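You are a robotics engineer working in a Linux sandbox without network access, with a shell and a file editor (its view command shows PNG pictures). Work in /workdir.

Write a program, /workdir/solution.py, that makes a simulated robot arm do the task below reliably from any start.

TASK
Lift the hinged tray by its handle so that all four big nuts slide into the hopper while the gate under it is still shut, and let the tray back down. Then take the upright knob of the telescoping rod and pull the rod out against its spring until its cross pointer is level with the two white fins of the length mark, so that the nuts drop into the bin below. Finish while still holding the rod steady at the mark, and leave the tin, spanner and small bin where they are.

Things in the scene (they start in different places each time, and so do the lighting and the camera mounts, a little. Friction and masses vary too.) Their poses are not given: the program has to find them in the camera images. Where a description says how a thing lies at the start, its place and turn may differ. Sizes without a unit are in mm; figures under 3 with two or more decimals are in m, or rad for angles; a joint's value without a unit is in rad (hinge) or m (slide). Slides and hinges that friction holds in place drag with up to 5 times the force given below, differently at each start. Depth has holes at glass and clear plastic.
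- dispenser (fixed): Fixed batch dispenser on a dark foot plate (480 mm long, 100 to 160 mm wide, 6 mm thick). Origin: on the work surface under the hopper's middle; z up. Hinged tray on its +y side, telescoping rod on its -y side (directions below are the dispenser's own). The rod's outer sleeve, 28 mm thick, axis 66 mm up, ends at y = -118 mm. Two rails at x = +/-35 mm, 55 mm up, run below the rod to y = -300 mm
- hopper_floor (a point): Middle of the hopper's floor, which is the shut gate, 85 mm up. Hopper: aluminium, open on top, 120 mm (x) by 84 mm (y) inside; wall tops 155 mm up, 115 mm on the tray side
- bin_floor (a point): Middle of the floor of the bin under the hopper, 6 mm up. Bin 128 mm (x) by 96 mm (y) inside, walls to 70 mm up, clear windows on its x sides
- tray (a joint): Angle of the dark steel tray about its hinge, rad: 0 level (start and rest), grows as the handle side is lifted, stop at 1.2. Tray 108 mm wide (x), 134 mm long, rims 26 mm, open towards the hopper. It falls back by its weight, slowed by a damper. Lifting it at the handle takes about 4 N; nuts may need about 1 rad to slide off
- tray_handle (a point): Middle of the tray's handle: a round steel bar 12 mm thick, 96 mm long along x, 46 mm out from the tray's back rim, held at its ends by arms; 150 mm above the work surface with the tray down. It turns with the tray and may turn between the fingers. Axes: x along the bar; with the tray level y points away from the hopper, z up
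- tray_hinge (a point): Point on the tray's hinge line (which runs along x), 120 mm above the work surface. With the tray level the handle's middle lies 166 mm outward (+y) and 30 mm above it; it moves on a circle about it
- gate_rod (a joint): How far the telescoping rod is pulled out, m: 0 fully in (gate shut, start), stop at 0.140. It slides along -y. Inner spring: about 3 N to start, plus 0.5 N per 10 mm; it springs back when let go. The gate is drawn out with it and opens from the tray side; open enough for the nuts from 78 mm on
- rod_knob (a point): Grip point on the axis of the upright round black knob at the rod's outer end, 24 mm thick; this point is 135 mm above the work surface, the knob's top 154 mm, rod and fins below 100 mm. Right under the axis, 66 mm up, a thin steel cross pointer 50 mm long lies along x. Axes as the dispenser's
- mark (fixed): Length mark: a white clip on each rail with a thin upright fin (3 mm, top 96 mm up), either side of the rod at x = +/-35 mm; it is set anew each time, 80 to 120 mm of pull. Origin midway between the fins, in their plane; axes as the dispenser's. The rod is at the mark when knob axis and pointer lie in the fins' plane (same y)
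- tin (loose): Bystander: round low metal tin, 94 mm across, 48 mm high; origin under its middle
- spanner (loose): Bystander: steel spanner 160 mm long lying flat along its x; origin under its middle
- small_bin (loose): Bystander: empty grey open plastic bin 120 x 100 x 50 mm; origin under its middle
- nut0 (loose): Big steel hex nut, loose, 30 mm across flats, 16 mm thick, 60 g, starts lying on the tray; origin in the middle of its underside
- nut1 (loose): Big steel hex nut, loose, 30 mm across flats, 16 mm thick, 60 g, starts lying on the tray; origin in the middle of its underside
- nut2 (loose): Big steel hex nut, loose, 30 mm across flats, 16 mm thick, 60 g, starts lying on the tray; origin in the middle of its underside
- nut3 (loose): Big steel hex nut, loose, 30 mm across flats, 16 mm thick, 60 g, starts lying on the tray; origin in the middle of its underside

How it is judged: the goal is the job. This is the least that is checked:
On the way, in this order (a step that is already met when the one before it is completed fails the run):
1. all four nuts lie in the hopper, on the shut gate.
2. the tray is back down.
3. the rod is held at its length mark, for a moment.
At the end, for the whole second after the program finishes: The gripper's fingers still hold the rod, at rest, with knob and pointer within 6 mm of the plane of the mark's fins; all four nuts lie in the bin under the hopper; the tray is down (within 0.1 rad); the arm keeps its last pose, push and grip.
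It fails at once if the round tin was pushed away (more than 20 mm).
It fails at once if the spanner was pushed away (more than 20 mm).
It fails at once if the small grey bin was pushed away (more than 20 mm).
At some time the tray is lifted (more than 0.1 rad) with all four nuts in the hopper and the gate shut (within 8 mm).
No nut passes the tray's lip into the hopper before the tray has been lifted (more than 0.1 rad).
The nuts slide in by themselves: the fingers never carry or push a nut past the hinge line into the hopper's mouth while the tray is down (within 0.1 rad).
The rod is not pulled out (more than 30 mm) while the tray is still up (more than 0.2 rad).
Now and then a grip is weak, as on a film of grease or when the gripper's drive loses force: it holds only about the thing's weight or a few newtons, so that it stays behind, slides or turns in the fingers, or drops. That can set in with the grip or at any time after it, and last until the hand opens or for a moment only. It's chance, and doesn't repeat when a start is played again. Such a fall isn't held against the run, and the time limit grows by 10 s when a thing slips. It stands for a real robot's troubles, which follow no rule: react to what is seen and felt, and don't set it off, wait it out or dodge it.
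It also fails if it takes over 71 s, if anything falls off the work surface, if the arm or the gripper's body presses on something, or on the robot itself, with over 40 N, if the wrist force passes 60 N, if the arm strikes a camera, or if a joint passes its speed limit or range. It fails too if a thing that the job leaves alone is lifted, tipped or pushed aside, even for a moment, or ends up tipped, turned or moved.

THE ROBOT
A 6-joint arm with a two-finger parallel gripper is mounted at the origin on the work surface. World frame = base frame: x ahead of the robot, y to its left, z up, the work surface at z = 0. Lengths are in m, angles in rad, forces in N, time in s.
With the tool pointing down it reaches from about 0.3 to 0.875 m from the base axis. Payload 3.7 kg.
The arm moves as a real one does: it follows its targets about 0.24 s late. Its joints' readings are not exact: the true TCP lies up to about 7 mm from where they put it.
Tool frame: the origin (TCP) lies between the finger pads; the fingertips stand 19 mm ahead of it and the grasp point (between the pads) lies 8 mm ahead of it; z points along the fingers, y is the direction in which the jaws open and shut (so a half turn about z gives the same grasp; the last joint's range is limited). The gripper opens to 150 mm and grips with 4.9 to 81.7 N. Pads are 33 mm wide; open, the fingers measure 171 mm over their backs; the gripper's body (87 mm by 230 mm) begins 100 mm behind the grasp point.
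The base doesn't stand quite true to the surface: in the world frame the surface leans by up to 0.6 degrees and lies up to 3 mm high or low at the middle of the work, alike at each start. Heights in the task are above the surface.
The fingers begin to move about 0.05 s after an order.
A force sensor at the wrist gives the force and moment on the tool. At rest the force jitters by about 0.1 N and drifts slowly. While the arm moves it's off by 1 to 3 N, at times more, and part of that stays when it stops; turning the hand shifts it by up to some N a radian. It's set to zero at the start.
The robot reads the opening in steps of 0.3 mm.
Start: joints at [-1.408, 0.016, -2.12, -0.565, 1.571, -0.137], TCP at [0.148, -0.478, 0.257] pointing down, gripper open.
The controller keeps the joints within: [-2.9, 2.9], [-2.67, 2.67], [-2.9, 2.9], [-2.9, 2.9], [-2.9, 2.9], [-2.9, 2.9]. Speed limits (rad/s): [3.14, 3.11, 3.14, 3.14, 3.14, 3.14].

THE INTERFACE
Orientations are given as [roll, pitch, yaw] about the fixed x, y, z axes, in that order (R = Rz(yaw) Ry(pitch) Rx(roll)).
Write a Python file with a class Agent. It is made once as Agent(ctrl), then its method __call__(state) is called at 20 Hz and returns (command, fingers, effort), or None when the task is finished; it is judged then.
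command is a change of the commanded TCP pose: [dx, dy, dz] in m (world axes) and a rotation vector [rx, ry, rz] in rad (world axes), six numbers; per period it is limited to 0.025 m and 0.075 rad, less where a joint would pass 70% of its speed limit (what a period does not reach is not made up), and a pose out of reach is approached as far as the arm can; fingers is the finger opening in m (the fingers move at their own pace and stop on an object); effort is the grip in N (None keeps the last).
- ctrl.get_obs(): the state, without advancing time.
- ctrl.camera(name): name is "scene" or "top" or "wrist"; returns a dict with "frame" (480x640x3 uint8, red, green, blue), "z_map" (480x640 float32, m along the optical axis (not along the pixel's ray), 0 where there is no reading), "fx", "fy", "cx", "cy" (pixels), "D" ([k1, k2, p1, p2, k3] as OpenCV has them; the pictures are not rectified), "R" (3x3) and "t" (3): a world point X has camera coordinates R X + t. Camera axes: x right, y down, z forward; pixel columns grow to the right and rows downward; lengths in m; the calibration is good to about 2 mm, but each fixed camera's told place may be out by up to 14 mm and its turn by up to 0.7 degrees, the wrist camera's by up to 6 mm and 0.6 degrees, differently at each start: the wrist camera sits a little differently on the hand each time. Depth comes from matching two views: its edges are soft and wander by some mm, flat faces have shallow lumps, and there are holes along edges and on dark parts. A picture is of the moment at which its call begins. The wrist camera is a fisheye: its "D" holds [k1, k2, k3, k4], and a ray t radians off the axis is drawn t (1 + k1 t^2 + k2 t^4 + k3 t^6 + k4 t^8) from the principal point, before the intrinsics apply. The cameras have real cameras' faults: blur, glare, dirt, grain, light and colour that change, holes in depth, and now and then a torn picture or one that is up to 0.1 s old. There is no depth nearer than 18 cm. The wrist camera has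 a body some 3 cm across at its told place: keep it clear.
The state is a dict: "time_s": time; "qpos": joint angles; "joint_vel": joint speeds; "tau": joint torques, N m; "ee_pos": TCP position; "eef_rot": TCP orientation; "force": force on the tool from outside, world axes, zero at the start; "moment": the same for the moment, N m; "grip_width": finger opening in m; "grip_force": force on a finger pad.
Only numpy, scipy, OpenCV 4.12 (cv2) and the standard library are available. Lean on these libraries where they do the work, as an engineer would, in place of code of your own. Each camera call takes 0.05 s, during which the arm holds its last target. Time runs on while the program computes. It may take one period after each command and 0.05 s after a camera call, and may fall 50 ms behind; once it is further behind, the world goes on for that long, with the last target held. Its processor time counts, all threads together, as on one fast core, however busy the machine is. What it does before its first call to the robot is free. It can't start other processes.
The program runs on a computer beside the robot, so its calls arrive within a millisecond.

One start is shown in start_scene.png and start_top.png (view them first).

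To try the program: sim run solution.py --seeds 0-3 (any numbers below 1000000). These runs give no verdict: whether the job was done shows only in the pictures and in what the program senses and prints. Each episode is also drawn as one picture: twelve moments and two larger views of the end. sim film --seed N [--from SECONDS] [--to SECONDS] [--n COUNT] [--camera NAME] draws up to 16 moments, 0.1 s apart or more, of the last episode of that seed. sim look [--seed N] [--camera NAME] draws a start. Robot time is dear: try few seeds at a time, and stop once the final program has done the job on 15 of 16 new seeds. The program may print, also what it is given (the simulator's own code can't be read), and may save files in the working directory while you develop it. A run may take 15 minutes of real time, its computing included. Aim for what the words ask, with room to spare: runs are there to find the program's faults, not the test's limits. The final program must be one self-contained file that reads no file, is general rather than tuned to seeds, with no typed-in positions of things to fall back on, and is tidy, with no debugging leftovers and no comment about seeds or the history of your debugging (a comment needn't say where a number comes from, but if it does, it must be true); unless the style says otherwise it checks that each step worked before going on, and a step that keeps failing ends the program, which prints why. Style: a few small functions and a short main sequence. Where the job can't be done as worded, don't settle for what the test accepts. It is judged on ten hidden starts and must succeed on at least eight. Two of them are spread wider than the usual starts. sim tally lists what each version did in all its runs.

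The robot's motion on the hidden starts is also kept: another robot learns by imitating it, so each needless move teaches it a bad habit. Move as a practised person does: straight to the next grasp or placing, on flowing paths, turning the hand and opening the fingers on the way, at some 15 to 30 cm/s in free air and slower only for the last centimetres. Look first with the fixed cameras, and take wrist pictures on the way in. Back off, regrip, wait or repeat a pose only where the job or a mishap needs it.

View /workdir/start_scene.png

View /workdir/start_top.png

```bash
cd /workdir; ls -la; sim --help; sim run --help; sim look --help; sim film --help; nproc; python3 -c "import matplotlib; print('mpl')"
```

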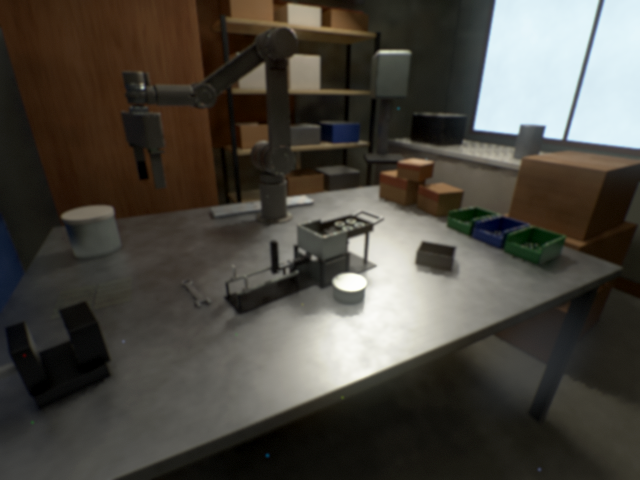

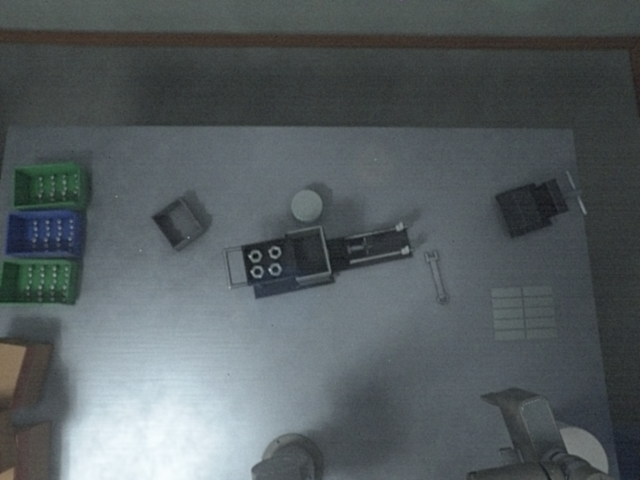

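```text
total 688
drwxr-xr-x  3 agent agent   4096 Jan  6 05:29 .
drwxr-xr-x 23 root  root    4096 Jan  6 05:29 ..
drwxr-xr-x  2 agent agent   4096 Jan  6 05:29 pics
-rw-r--r--  1 agent agent 343025 Jan  1  1970 start_scene.png
-rw-r--r--  1 agent agent 346993 Jan  1  1970 start_top.png
usage: sim [-h] {run,look,film,tally} ...

positional arguments:
  {run,look,film,tally}

options:
  -h, --help            show this help message and exit
usage: sim run [-h] [--seeds SEEDS] [--film] program

positional arguments:
  program

options:
  -h, --help     show this help message and exit
  --seeds SEEDS
  --film
usage: sim look [-h] [--seed SEED] [--camera CAMERA]

options:
  -h, --help       show this help message and exit
  --seed SEED
  --camera CAMERA
usage: sim film [-h] [--seed SEED] [--from START] [--to STOP] [--n N]
                [--camera CAMERA]

options:
  -h, --help       show this help message and exit
  --seed SEED
  --from START
  --to STOP
  --n N
  --camera CAMERA
4
Traceback (most recent call last):
  File "<string>", line 1, in <module>
    import matplotlib; print('mpl')
    ^^^^^^^^^^^^^^^^^
ModuleNotFoundError: No module named 'matplotlib'
```

```bash
cd /workdir; mkdir -p data; cat > grab.py <<'E'
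import numpy as np, pickle, time, os, glob
class Agent:
    def __init__(s, ctrl): s.c=ctrl
    def __call__(s, st):
        d={'st':st}
        for n in ['top','scene','wrist']:
            d[n]=[s.c.camera(n) for _ in range(3)]
        k=len(glob.glob('/workdir/data/g*.pkl'))
        pickle.dump(d,open(f'/workdir/data/g{k}.pkl','wb'))
        print(k,st)
        for n in ['top','scene','wrist']:
            print(n,{a:b for a,b in d[n][0].items() if a not in('frame','z_map')})
        return None
E
sim run grab.py --seeds 0; ls data pics
```

```text
seed 0: ran (1.75 s)
  peaks (forces smoothed over 0.04 s; joint_speed as a share of its limit): {'wrist_N': 0.02, 'joint_speed': 0.0}
  printed:
    0 {'time_s': 0.0, 'qpos': array([-1.4078038 ,  0.0163985 , -2.12045926, -0.56427337,  1.57080634,
           -0.13681598]), 'joint_vel': array([ 0.00182708, -0.00097217, -0.00333091, -0.00188275, -0.00321449,
           -0.00019545]), 'tau': array([ -0.07912084, -17.07527687,  16.82672643,  -4.82134789,
            -0.02785226,   0.02110207]), 'ee_pos': array([ 0.1476    , -0.47716944,  0.25676691]), 'eef_rot': array([-3.14133886e+00,  1.76999328e-03, -1.27098761e+00]), 'force': array([0., 0., 0.]), 'moment': array([-2.87080981e-05, -4.03932112e-04,  2.44342735e-04]), 'grip_force': 0.0, 'grip_width': 0.149894}
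    top {'fx': 422.91999999999996, 'fy': 422.91999999999996, 'cx': 319.5, 'cy': 239.5, 'D': array([-0.05,  0.06,  0.  ,  0.  ,  0.  ]), 'R': array([[-0.01298819, -0.99991497, -0.00116671],
           [-0.98369145,  0.01298677, -0.17939477],
           [ 0.17939467, -0.00118233, -0.98377648]]), 't': array([-0.06078282,  0.61679043,  1.14174657])}
    scene {'fx': 334.0, 'fy': 334.0, 'cx': 323.2142857142857, 'cy': 246.92857142857142, 'D': array([-0.0299,  0.    ,  0.    ,  0.    ,  0.    ]), 'R': array([[ 0.44330601,  0.89628716,  0.01221126],
           [ 0.39318527, -0.18219191, -0.90122774],
           [-0.80553406,  0.40432096, -0.43317368]]), 't': array([-0.21432404, -0.14055754,  1.55235138])}
    wrist {'fx': 299.52, 'fy': 299.62399999999997, 'cx': 315.264, 'cy': 256.32, 'D': array([-0.02263,  0.00157, -0.00204, -0.     ]), 'R': array([[-9.55463979e-01, -2.95107751e-01, -1.19856420e-05],
           [-2.87525251e-01,  9.30905134e-01,  2.25266203e-01],
           [-6.64666450e-02,  2.15237189e-01, -9.74297253e-01]]), 't': array([-0.01149303,  0.45810993,  0.56263277])}
1 run
data:
g0.pkl

pics:
```

```bash
cd /workdir; sim run grab.py --seeds 1-11 | grep -E "seed|runs"; cat > v.py <<'E'
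import pickle,cv2,numpy as np
d=pickle.load(open('data/g0.pkl','rb'))
def col(z,a,b): 
    im=cv2.applyColorMap(np.clip((z-a)/(b-a)*255,0,255).astype('u1'),cv2.COLORMAP_TURBO); im[z==0]=0; return im
r=[np.hstack([d[n][0]['frame'][...,::-1],col(d[n][0]['z_map'],a,b)]) for n,a,b in [('top',1,1.4),('scene',.6,1.8),('wrist',.15,.8)]]
cv2.imwrite('a.png',np.vstack(r))
ims=[cv2.resize(pickle.load(open(f'data/g{k}.pkl','rb'))['top'][0]['frame'][...,::-1],(480,360)) for k in range(12)]
cv2.imwrite('b.png',np.vstack([np.hstack(ims[i:i+4]) for i in (0,4,8)]))
E
python3 v.py; ls pics data
```

View /workdir/a.png

View /workdir/b.png

```text
seed 1: ran (1.75 s)
seed 2: ran (1.75 s)
seed 3: ran (1.75 s)
seed 4: ran (1.75 s)
seed 5: ran (1.75 s)
seed 6: ran (1.75 s)
seed 7: ran (1.75 s)
seed 8: ran (1.75 s)
seed 9: ran (1.75 s)
seed 10: ran (1.75 s)
seed 11: ran (1.75 s)
data:
g0.pkl
g1.pkl
g10.pkl
g11.pkl
g2.pkl
g3.pkl
g4.pkl
g5.pkl
g6.pkl
g7.pkl
g8.pkl
g9.pkl

pics:
```

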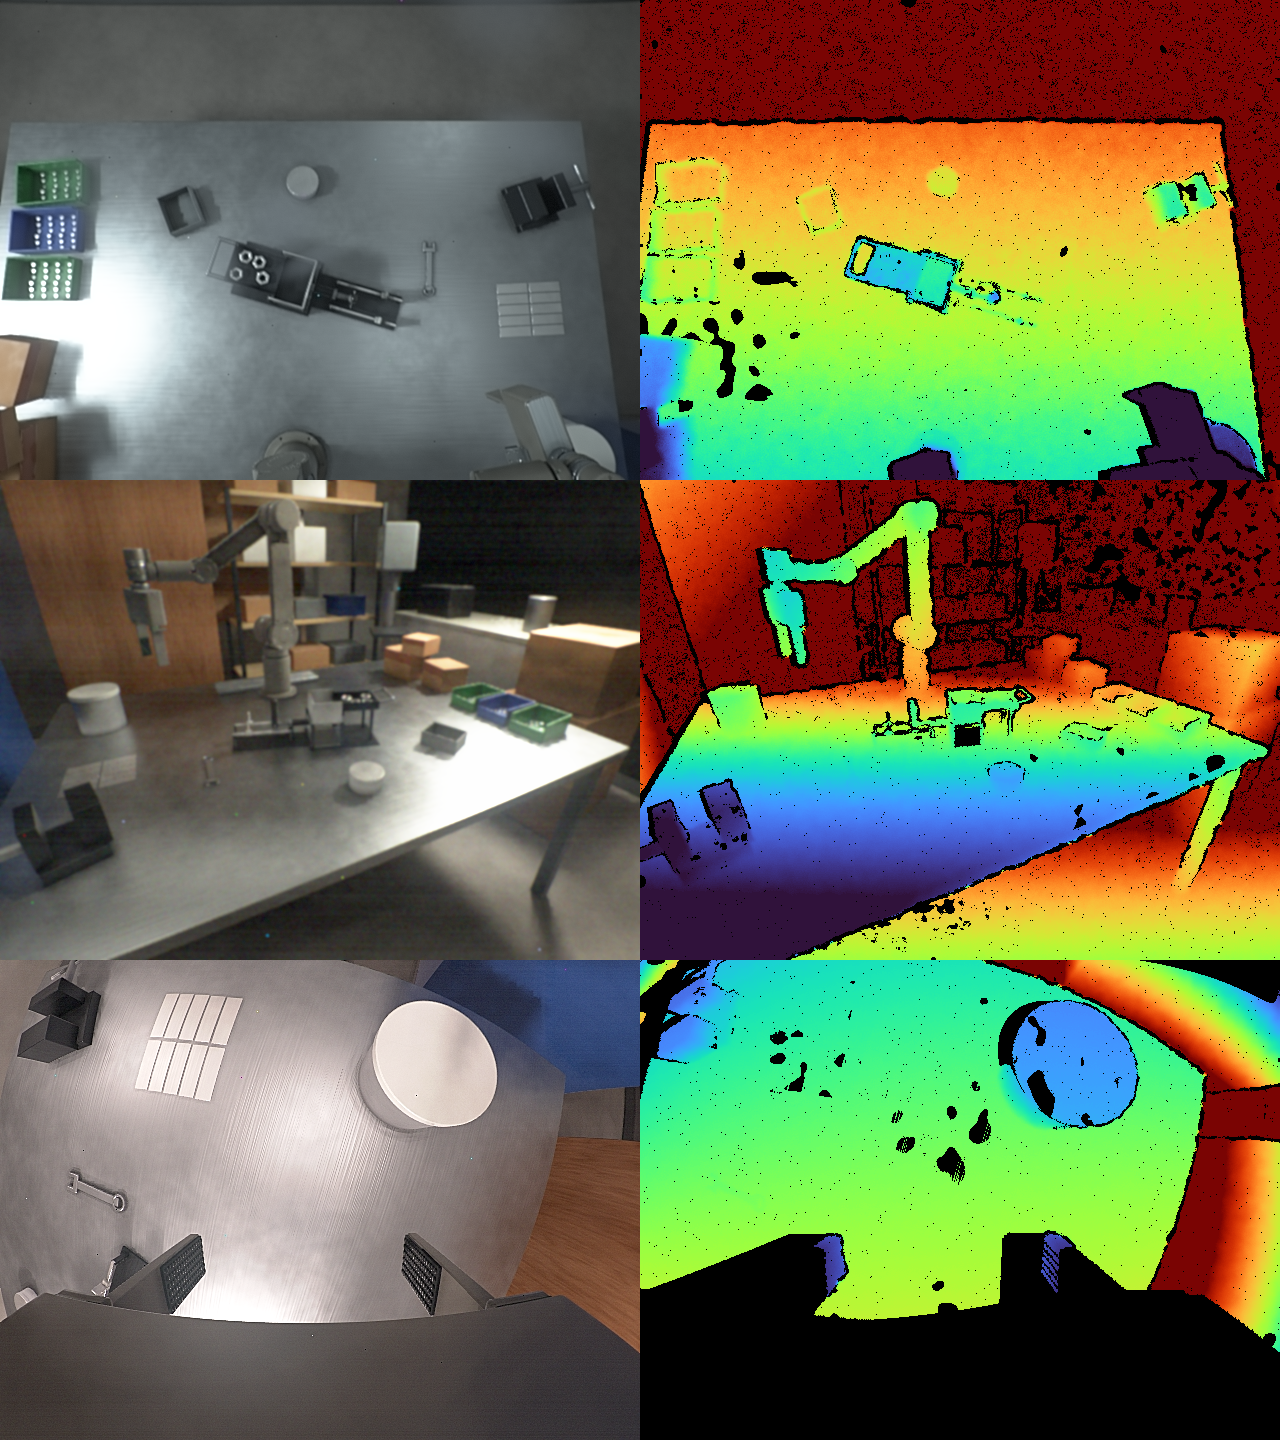

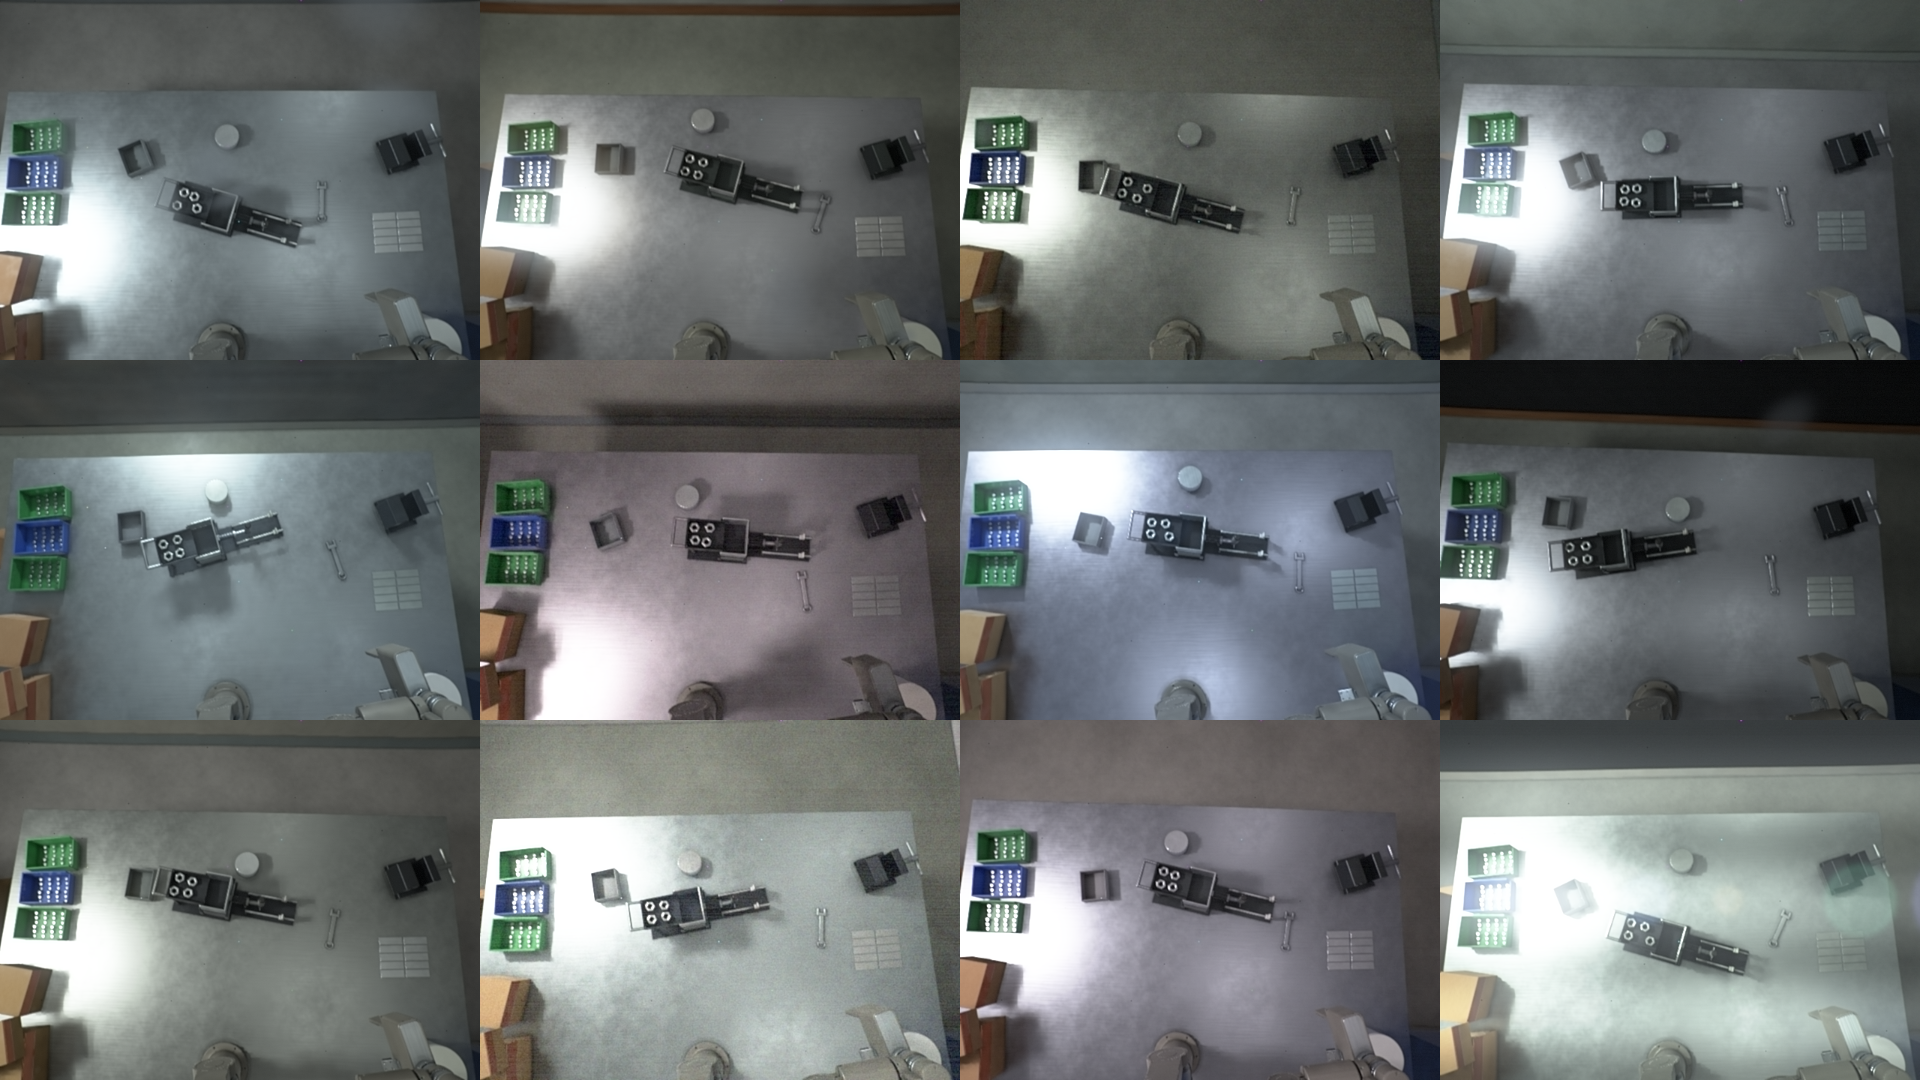

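```bash
cd /workdir; cat > u.py <<'E'
import pickle,cv2,numpy as np
from scipy.spatial.transform import Rotation as Rot
def col(z,a,b): 
    im=cv2.applyColorMap(np.clip((np.nan_to_num(z)-a)/(b-a)*255,0,255).astype('u1'),cv2.COLORMAP_TURBO); im[~np.isfinite(z)]=0; return im
def K(c): return np.array([[c['fx'],0,c['cx']],[0,c['fy'],c['cy']],[0,0,1.]])
def cloud(c):
    v,u=np.nonzero(c['z_map']>0); p=np.c_[u,v].astype('f8')[:,None]
    n=(cv2.fisheye.undistortPoints if len(c['D'])==4 else cv2.undistortPoints)(p,K(c),np.array(c['D']))[:,0]
    z=c['z_map'][v,u]
    return (np.c_[n*z[:,None],z]-c['t'])@c['R'],c['frame'][v,u]
E
cat > v.py <<'E'
from u import *
ims=[]
for k in range(12):
    d=pickle.load(open(f'data/g{k}.pkl','rb'))
    w=d['wrist'][0]; Rt=Rot.from_euler('xyz',d['st']['eef_rot']).as_matrix()
    print(Rt.T@(-w['R'].T@w['t']-d['st']['ee_pos']), Rot.from_matrix(Rt.T@w['R'].T).as_euler('xyz').round(4), (-d['top'][0]['R'].T@d['top'][0]['t']).round(3))
    P,_=cloud(d['top'][0])
    H=np.full((170,210),np.nan); i=((0.9-P[:,0])/.004).astype(int); j=((0.42-P[:,1])/.004).astype(int)
    m=(i>=0)&(i<170)&(j>=0)&(j<210); np.fmax.at(H,(i[m],j[m]),P[m,2])
    ims.append(cv2.resize(col(H,-.02,.18),None,fx=2,fy=2,interpolation=0))
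cv2.imwrite('b.png',np.vstack([np.hstack(ims[i:i+4]) for i in (0,4,8)]))
E
python3 v.py
```

View /workdir/b.png

```text
[ 0.07326522  0.01167834 -0.18834078] [-2.254e-01  2.000e-04  1.571e+00] [ 0.401 -0.067  1.234]
[ 0.0732652   0.01168782 -0.18835004] [-2.254e-01  2.000e-04  1.571e+00] [ 0.376 -0.068  1.248]
[ 0.07326814  0.01168622 -0.18834345] [-2.254e-01  2.000e-04  1.571e+00] [ 0.392 -0.041  1.263]
[ 0.07326748  0.01168392 -0.18835103] [-2.254e-01  3.000e-04  1.571e+00] [ 0.404 -0.057  1.262]
[ 0.07326596  0.01168414 -0.1883477 ] [-2.254e-01  2.000e-04  1.571e+00] [ 0.374 -0.054  1.248]
[ 0.0732676   0.01167783 -0.18834374] [-2.254e-01  2.000e-04  1.571e+00] [ 0.411 -0.069  1.247]
[ 0.07326948  0.01168284 -0.18833842] [-2.255e-01  2.000e-04  1.571e+00] [ 0.388 -0.045  1.238]
[ 0.07327283  0.01168215 -0.18835339] [-2.254e-01  3.000e-04  1.571e+00] [ 0.41  -0.052  1.251]
[ 0.07326317  0.01168622 -0.18834792] [-2.254e-01  2.000e-04  1.571e+00] [ 0.368 -0.068  1.234]
[ 0.07327073  0.01168865 -0.18833272] [-2.254e-01  2.000e-04  1.571e+00] [ 0.393 -0.053  1.257]
[ 0.0732663   0.01168352 -0.18835382] [-2.254e-01  3.000e-04  1.571e+00] [ 0.415 -0.071  1.261]
[ 0.07326906  0.0116914  -0.18834508] [-2.254e-01  2.000e-04  1.571e+00] [ 0.38  -0.065  1.262]
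```

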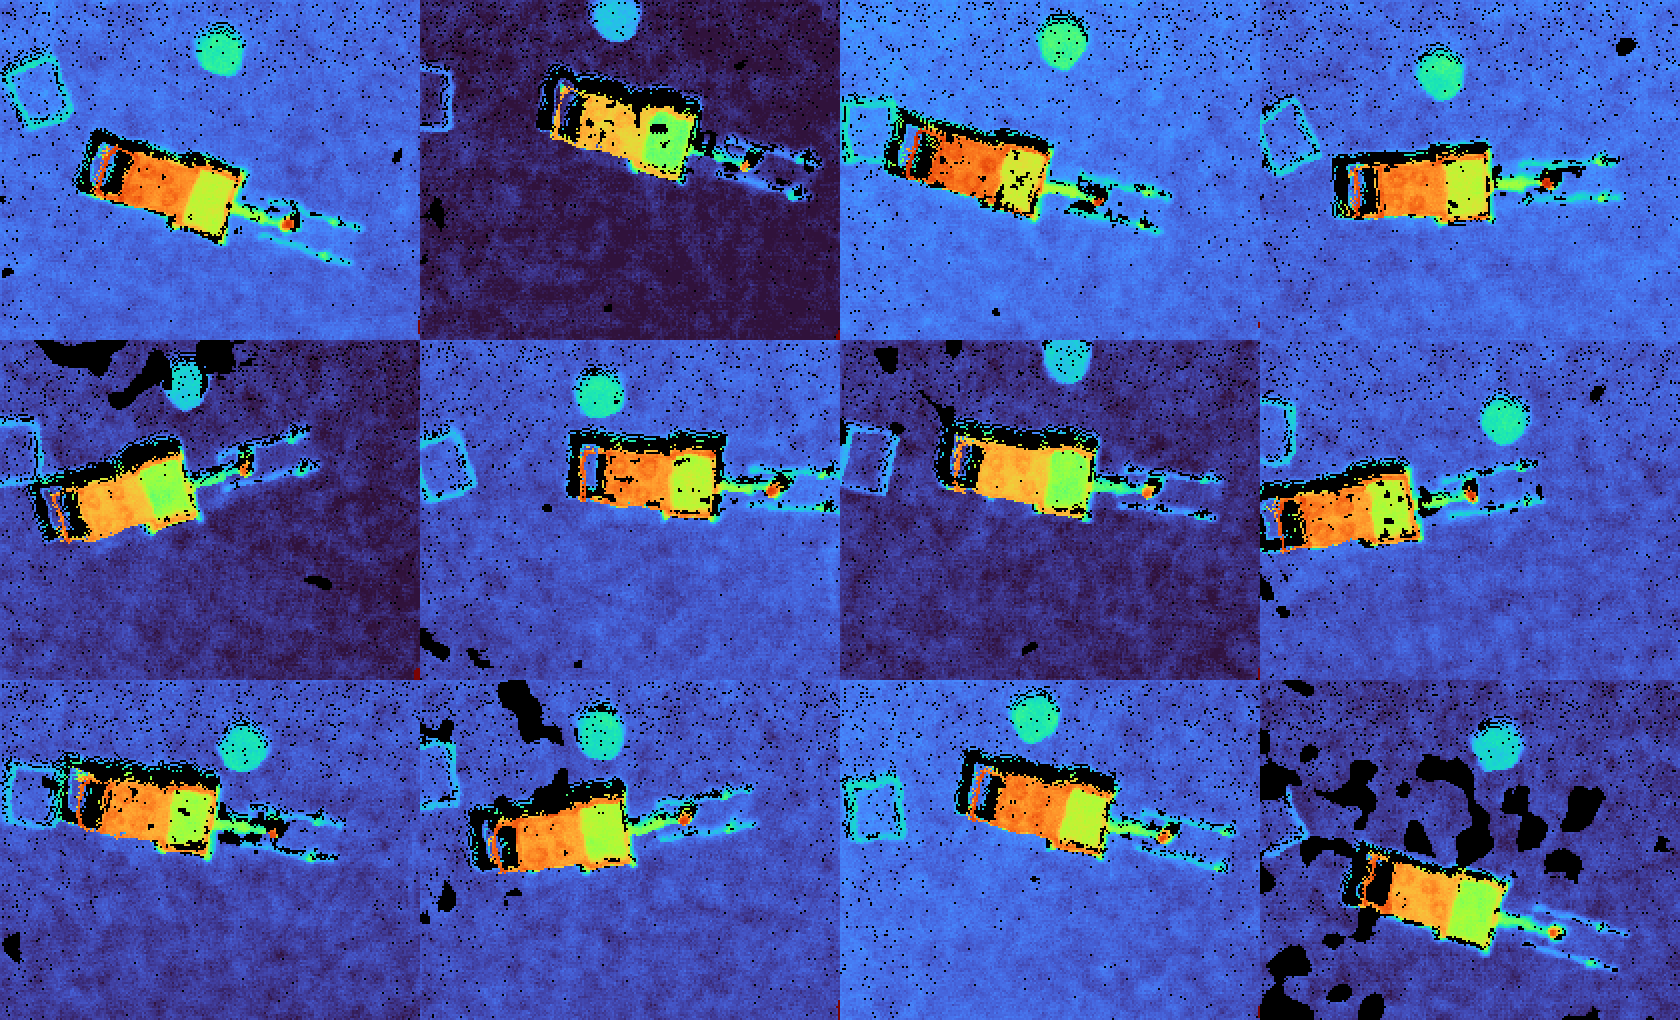

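```bash
cd /workdir; cat > coarse.py <<'E'
import numpy as np, cv2
from scipy.spatial.transform import Rotation as Rot
def K(c): return np.array([[c['fx'],0,c['cx']],[0,c['fy'],c['cy']],[0,0,1.]])
def cloud(c,step=1):
    v,u=np.nonzero(c['z_map'][::step,::step]>0); v=v*step;u=u*step; p=np.c_[u,v].astype('f8')[:,None]
    n=(cv2.fisheye.undistortPoints if len(c['D'])==4 else cv2.undistortPoints)(p,K(c),np.array(c['D']))[:,0]
    z=c['z_map'][v,u]
    return (np.c_[n*z[:,None],z]-c['t'])@c['R']
def model(x,y):
    h=np.zeros_like(x); ax=abs(x)
    for hw,y0,y1,z in [(.014,-.16,-.045,.08),(.062,-.045,.045,.09),(.056,.045,.18,.125),(.05,.205,.22,.15),(.012,-.19,-.165,.15)]:
        h[(ax<hw)&(y>y0)&(y<y1)]=z
    return h
def locate(c):
    P=cloud(c); P=P[(P[:,0]>.2)&(P[:,0]<.95)&(abs(P[:,1])<.55)]
    A=np.c_[P[:,:2],np.ones(len(P))]; m=abs(P[:,2]-np.median(P[:,2]))<.02
    for _ in range(2):
        k=np.linalg.lstsq(A[m][::7],P[m,2][::7],rcond=None)[0]; h=P[:,2]-A@k; m=abs(h)<.008
    r=.005; n=(150,220)
    idx=((P[:,0]-.2)/r).astype(int)*n[1]+((P[:,1]+.55)/r).astype(int)
    cnt=np.bincount(idx,minlength=n[0]*n[1]).reshape(n)
    H=(np.bincount(idx,np.where(h<.2,h,0),n[0]*n[1]).reshape(n)/np.maximum(cnt,1)).astype('f4')
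    H=np.pad(H,30)
    g=np.arange(-50,51)*r; X,Y=np.meshgrid(g,g,indexing='ij'); best=(9e9,)
    for a in np.radians(np.arange(-90,90,2)):
        T=model(np.cos(a)*X+np.sin(a)*Y,-np.sin(a)*X+np.cos(a)*Y).astype('f4')
        s=cv2.matchTemplate(H,T,cv2.TM_CCOEFF_NORMED); _,v,_,(j,i)=cv2.minMaxLoc(s)
        if -v<best[0]: best=(-v,.2+(i+20.5)*r,-.55+(j+20.5)*r,a)
    return best,k
E
cat > v.py <<'E'
from coarse import *
import pickle,time
for k in range(12):
    d=pickle.load(open(f'data/g{k}.pkl','rb')); t=time.time()
    b,kk=locate(d['top'][0]); print(np.round(b,3),kk.round(4),time.time()-t)
E
python3 v.py
cat coarse.py > fly.py; cat >> fly.py <<'E'
import pickle,glob
class Agent:
    def __init__(s,c): s.c=c; s.g=s.run(); s.rec=[]; s.log=[]
    def __call__(s,st):
        s.st=st; s.log.append(st); return next(s.g,None)
    def snap(s,tag): s.rec.append((tag,s.c.get_obs(),s.c.camera('wrist')))
    def go(s,p,R,w,T,snap=None):
        p0,R0=s.p,s.R; rv=(R*R0.inv()).as_rotvec(); n=int(T/.05)
        for i in range(1,n+1):
            u=i/n;u=u*u*(3-2*u); q=p0+(p-p0)*u; Q=Rot.from_rotvec(rv*u)*R0
            c=np.r_[q-s.p,(Q*s.R.inv()).as_rotvec()]; s.p,s.R=q,Q
            yield c,w,20
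            s.log[-1]['cmd']=s.p
            if snap and i%8==0: s.snap(snap)
    def run(s):
        top=s.c.camera('top'); (_,x,y,a),_=locate(top); s.rec.append(('top',s.st,top))
        s.p=np.array(s.st['ee_pos']); s.R=Rot.from_euler('xyz',s.st['eef_rot'])
        D=Rot.from_euler('z',a); R=Rot.from_euler('xyz',[np.pi,0,a]); W=lambda *v:D.apply(v)+[x,y,0]
        for tag,p,T in [('knob',W(0,-.2,.22),2.5),('hop',W(0,0,.22),1.2),('handle',W(0,.21,.21),1.2)]:
            yield from s.go(p,R,.05,T,'mv')
            yield from s.go(p,R,.05,.6)
            s.snap(tag)
        k=len(glob.glob('/workdir/data/f*.pkl'))
        pickle.dump(dict(rec=s.rec,log=s.log,pose=(x,y,a)),open(f'/workdir/data/f{k}.pkl','wb'))
E

```

```text
[-0.857  0.498  0.002 -0.314] [0.0043 0.0041 0.0016] 0.17076587677001953
[-0.792  0.612 -0.068 -0.279] [ 0.0025  0.0037 -0.0194] 0.1414487361907959
[-0.839  0.542  0.062 -0.244] [0.0112 0.0053 0.0024] 0.1366255283355713
[-0.835  0.528  0.012  0.035] [ 0.0036 -0.0058  0.0025] 0.13126444816589355
[-0.824  0.598  0.088  0.244] [ 0.0039  0.0131 -0.0142] 0.13357138633728027
[-0.817  0.612 -0.123 -0.07 ] [ 0.0082 -0.0067 -0.0054] 0.13877558708190918
[-0.829  0.622 -0.033 -0.14 ] [ 0.0064  0.0027 -0.0162] 0.1335768699645996
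[-0.817  0.562  0.162  0.14 ] [ 0.007   0.0018 -0.005 ] 0.1475844383239746
[-0.808  0.622  0.042 -0.175] [ 0.0152  0.0013 -0.0136] 0.14225554466247559
[-0.84   0.598  0.052  0.175] [ 0.0085  0.0006 -0.0076] 0.14771223068237305
[-0.841  0.622 -0.063 -0.244] [0.0039 0.0111 0.0009] 0.13937807083129883
[-0.865  0.442 -0.003 -0.279] [-0.0012  0.0006 -0.0076] 0.1463639736175537
```

```bash
cd /workdir; sim run fly.py --seeds 0; cat > v.py <<'E'
from u import *
d=pickle.load(open('data/f0.pkl','rb'))
print([r[0] for r in d['rec']])
r=[np.hstack([c['frame'][...,::-1],col(c['z_map'],.15,.45)]) for t,s,c in d['rec'] if t in('knob','hop','handle')]
cv2.imwrite('a.png',np.vstack(r))
r=[c['frame'][...,::-1] for t,s,c in d['rec'] if t=='mv']
cv2.imwrite('b.png',np.vstack([np.hstack(r[i:i+3]) for i in (2,5,8)]))
for s in d['log'][::4]: print(round(s['time_s'],2),np.round(s['ee_pos'],4),np.round(s.get('cmd',0),4),np.round(s['force'],1),s['grip_width'])
E
python3 v.py
```

View /workdir/a.png

View /workdir/b.png

```text
seed 0: ran (8.55 s, 0.1 s of it while the program computed)
  peaks (forces smoothed over 0.04 s; joint_speed as a share of its limit): {'wrist_N': 0.69, 'joint_speed': 0.17}
seed 0 drawn, picture: /workdir/pics/film_13_0.png
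1 run
['top', 'mv', 'mv', 'mv', 'mv', 'mv', 'mv', 'knob', 'mv', 'mv', 'hop', 'mv', 'mv', 'handle']
Traceback (most recent call last):
  File "/workdir/v.py", line 7, in <module>
    cv2.imwrite('b.png',np.vstack([np.hstack(r[i:i+3]) for i in (2,5,8)]))
                        ~~~~~~~~~^^^^^^^^^^^^^^^^^^^^^^^^^^^^^^^^^^^^^^^^
ValueError: all the input array dimensions except for the concatenation axis must match exactly, but along dimension 1, the array at index 0 has size 1920 and the array at index 2 has size 1280
```

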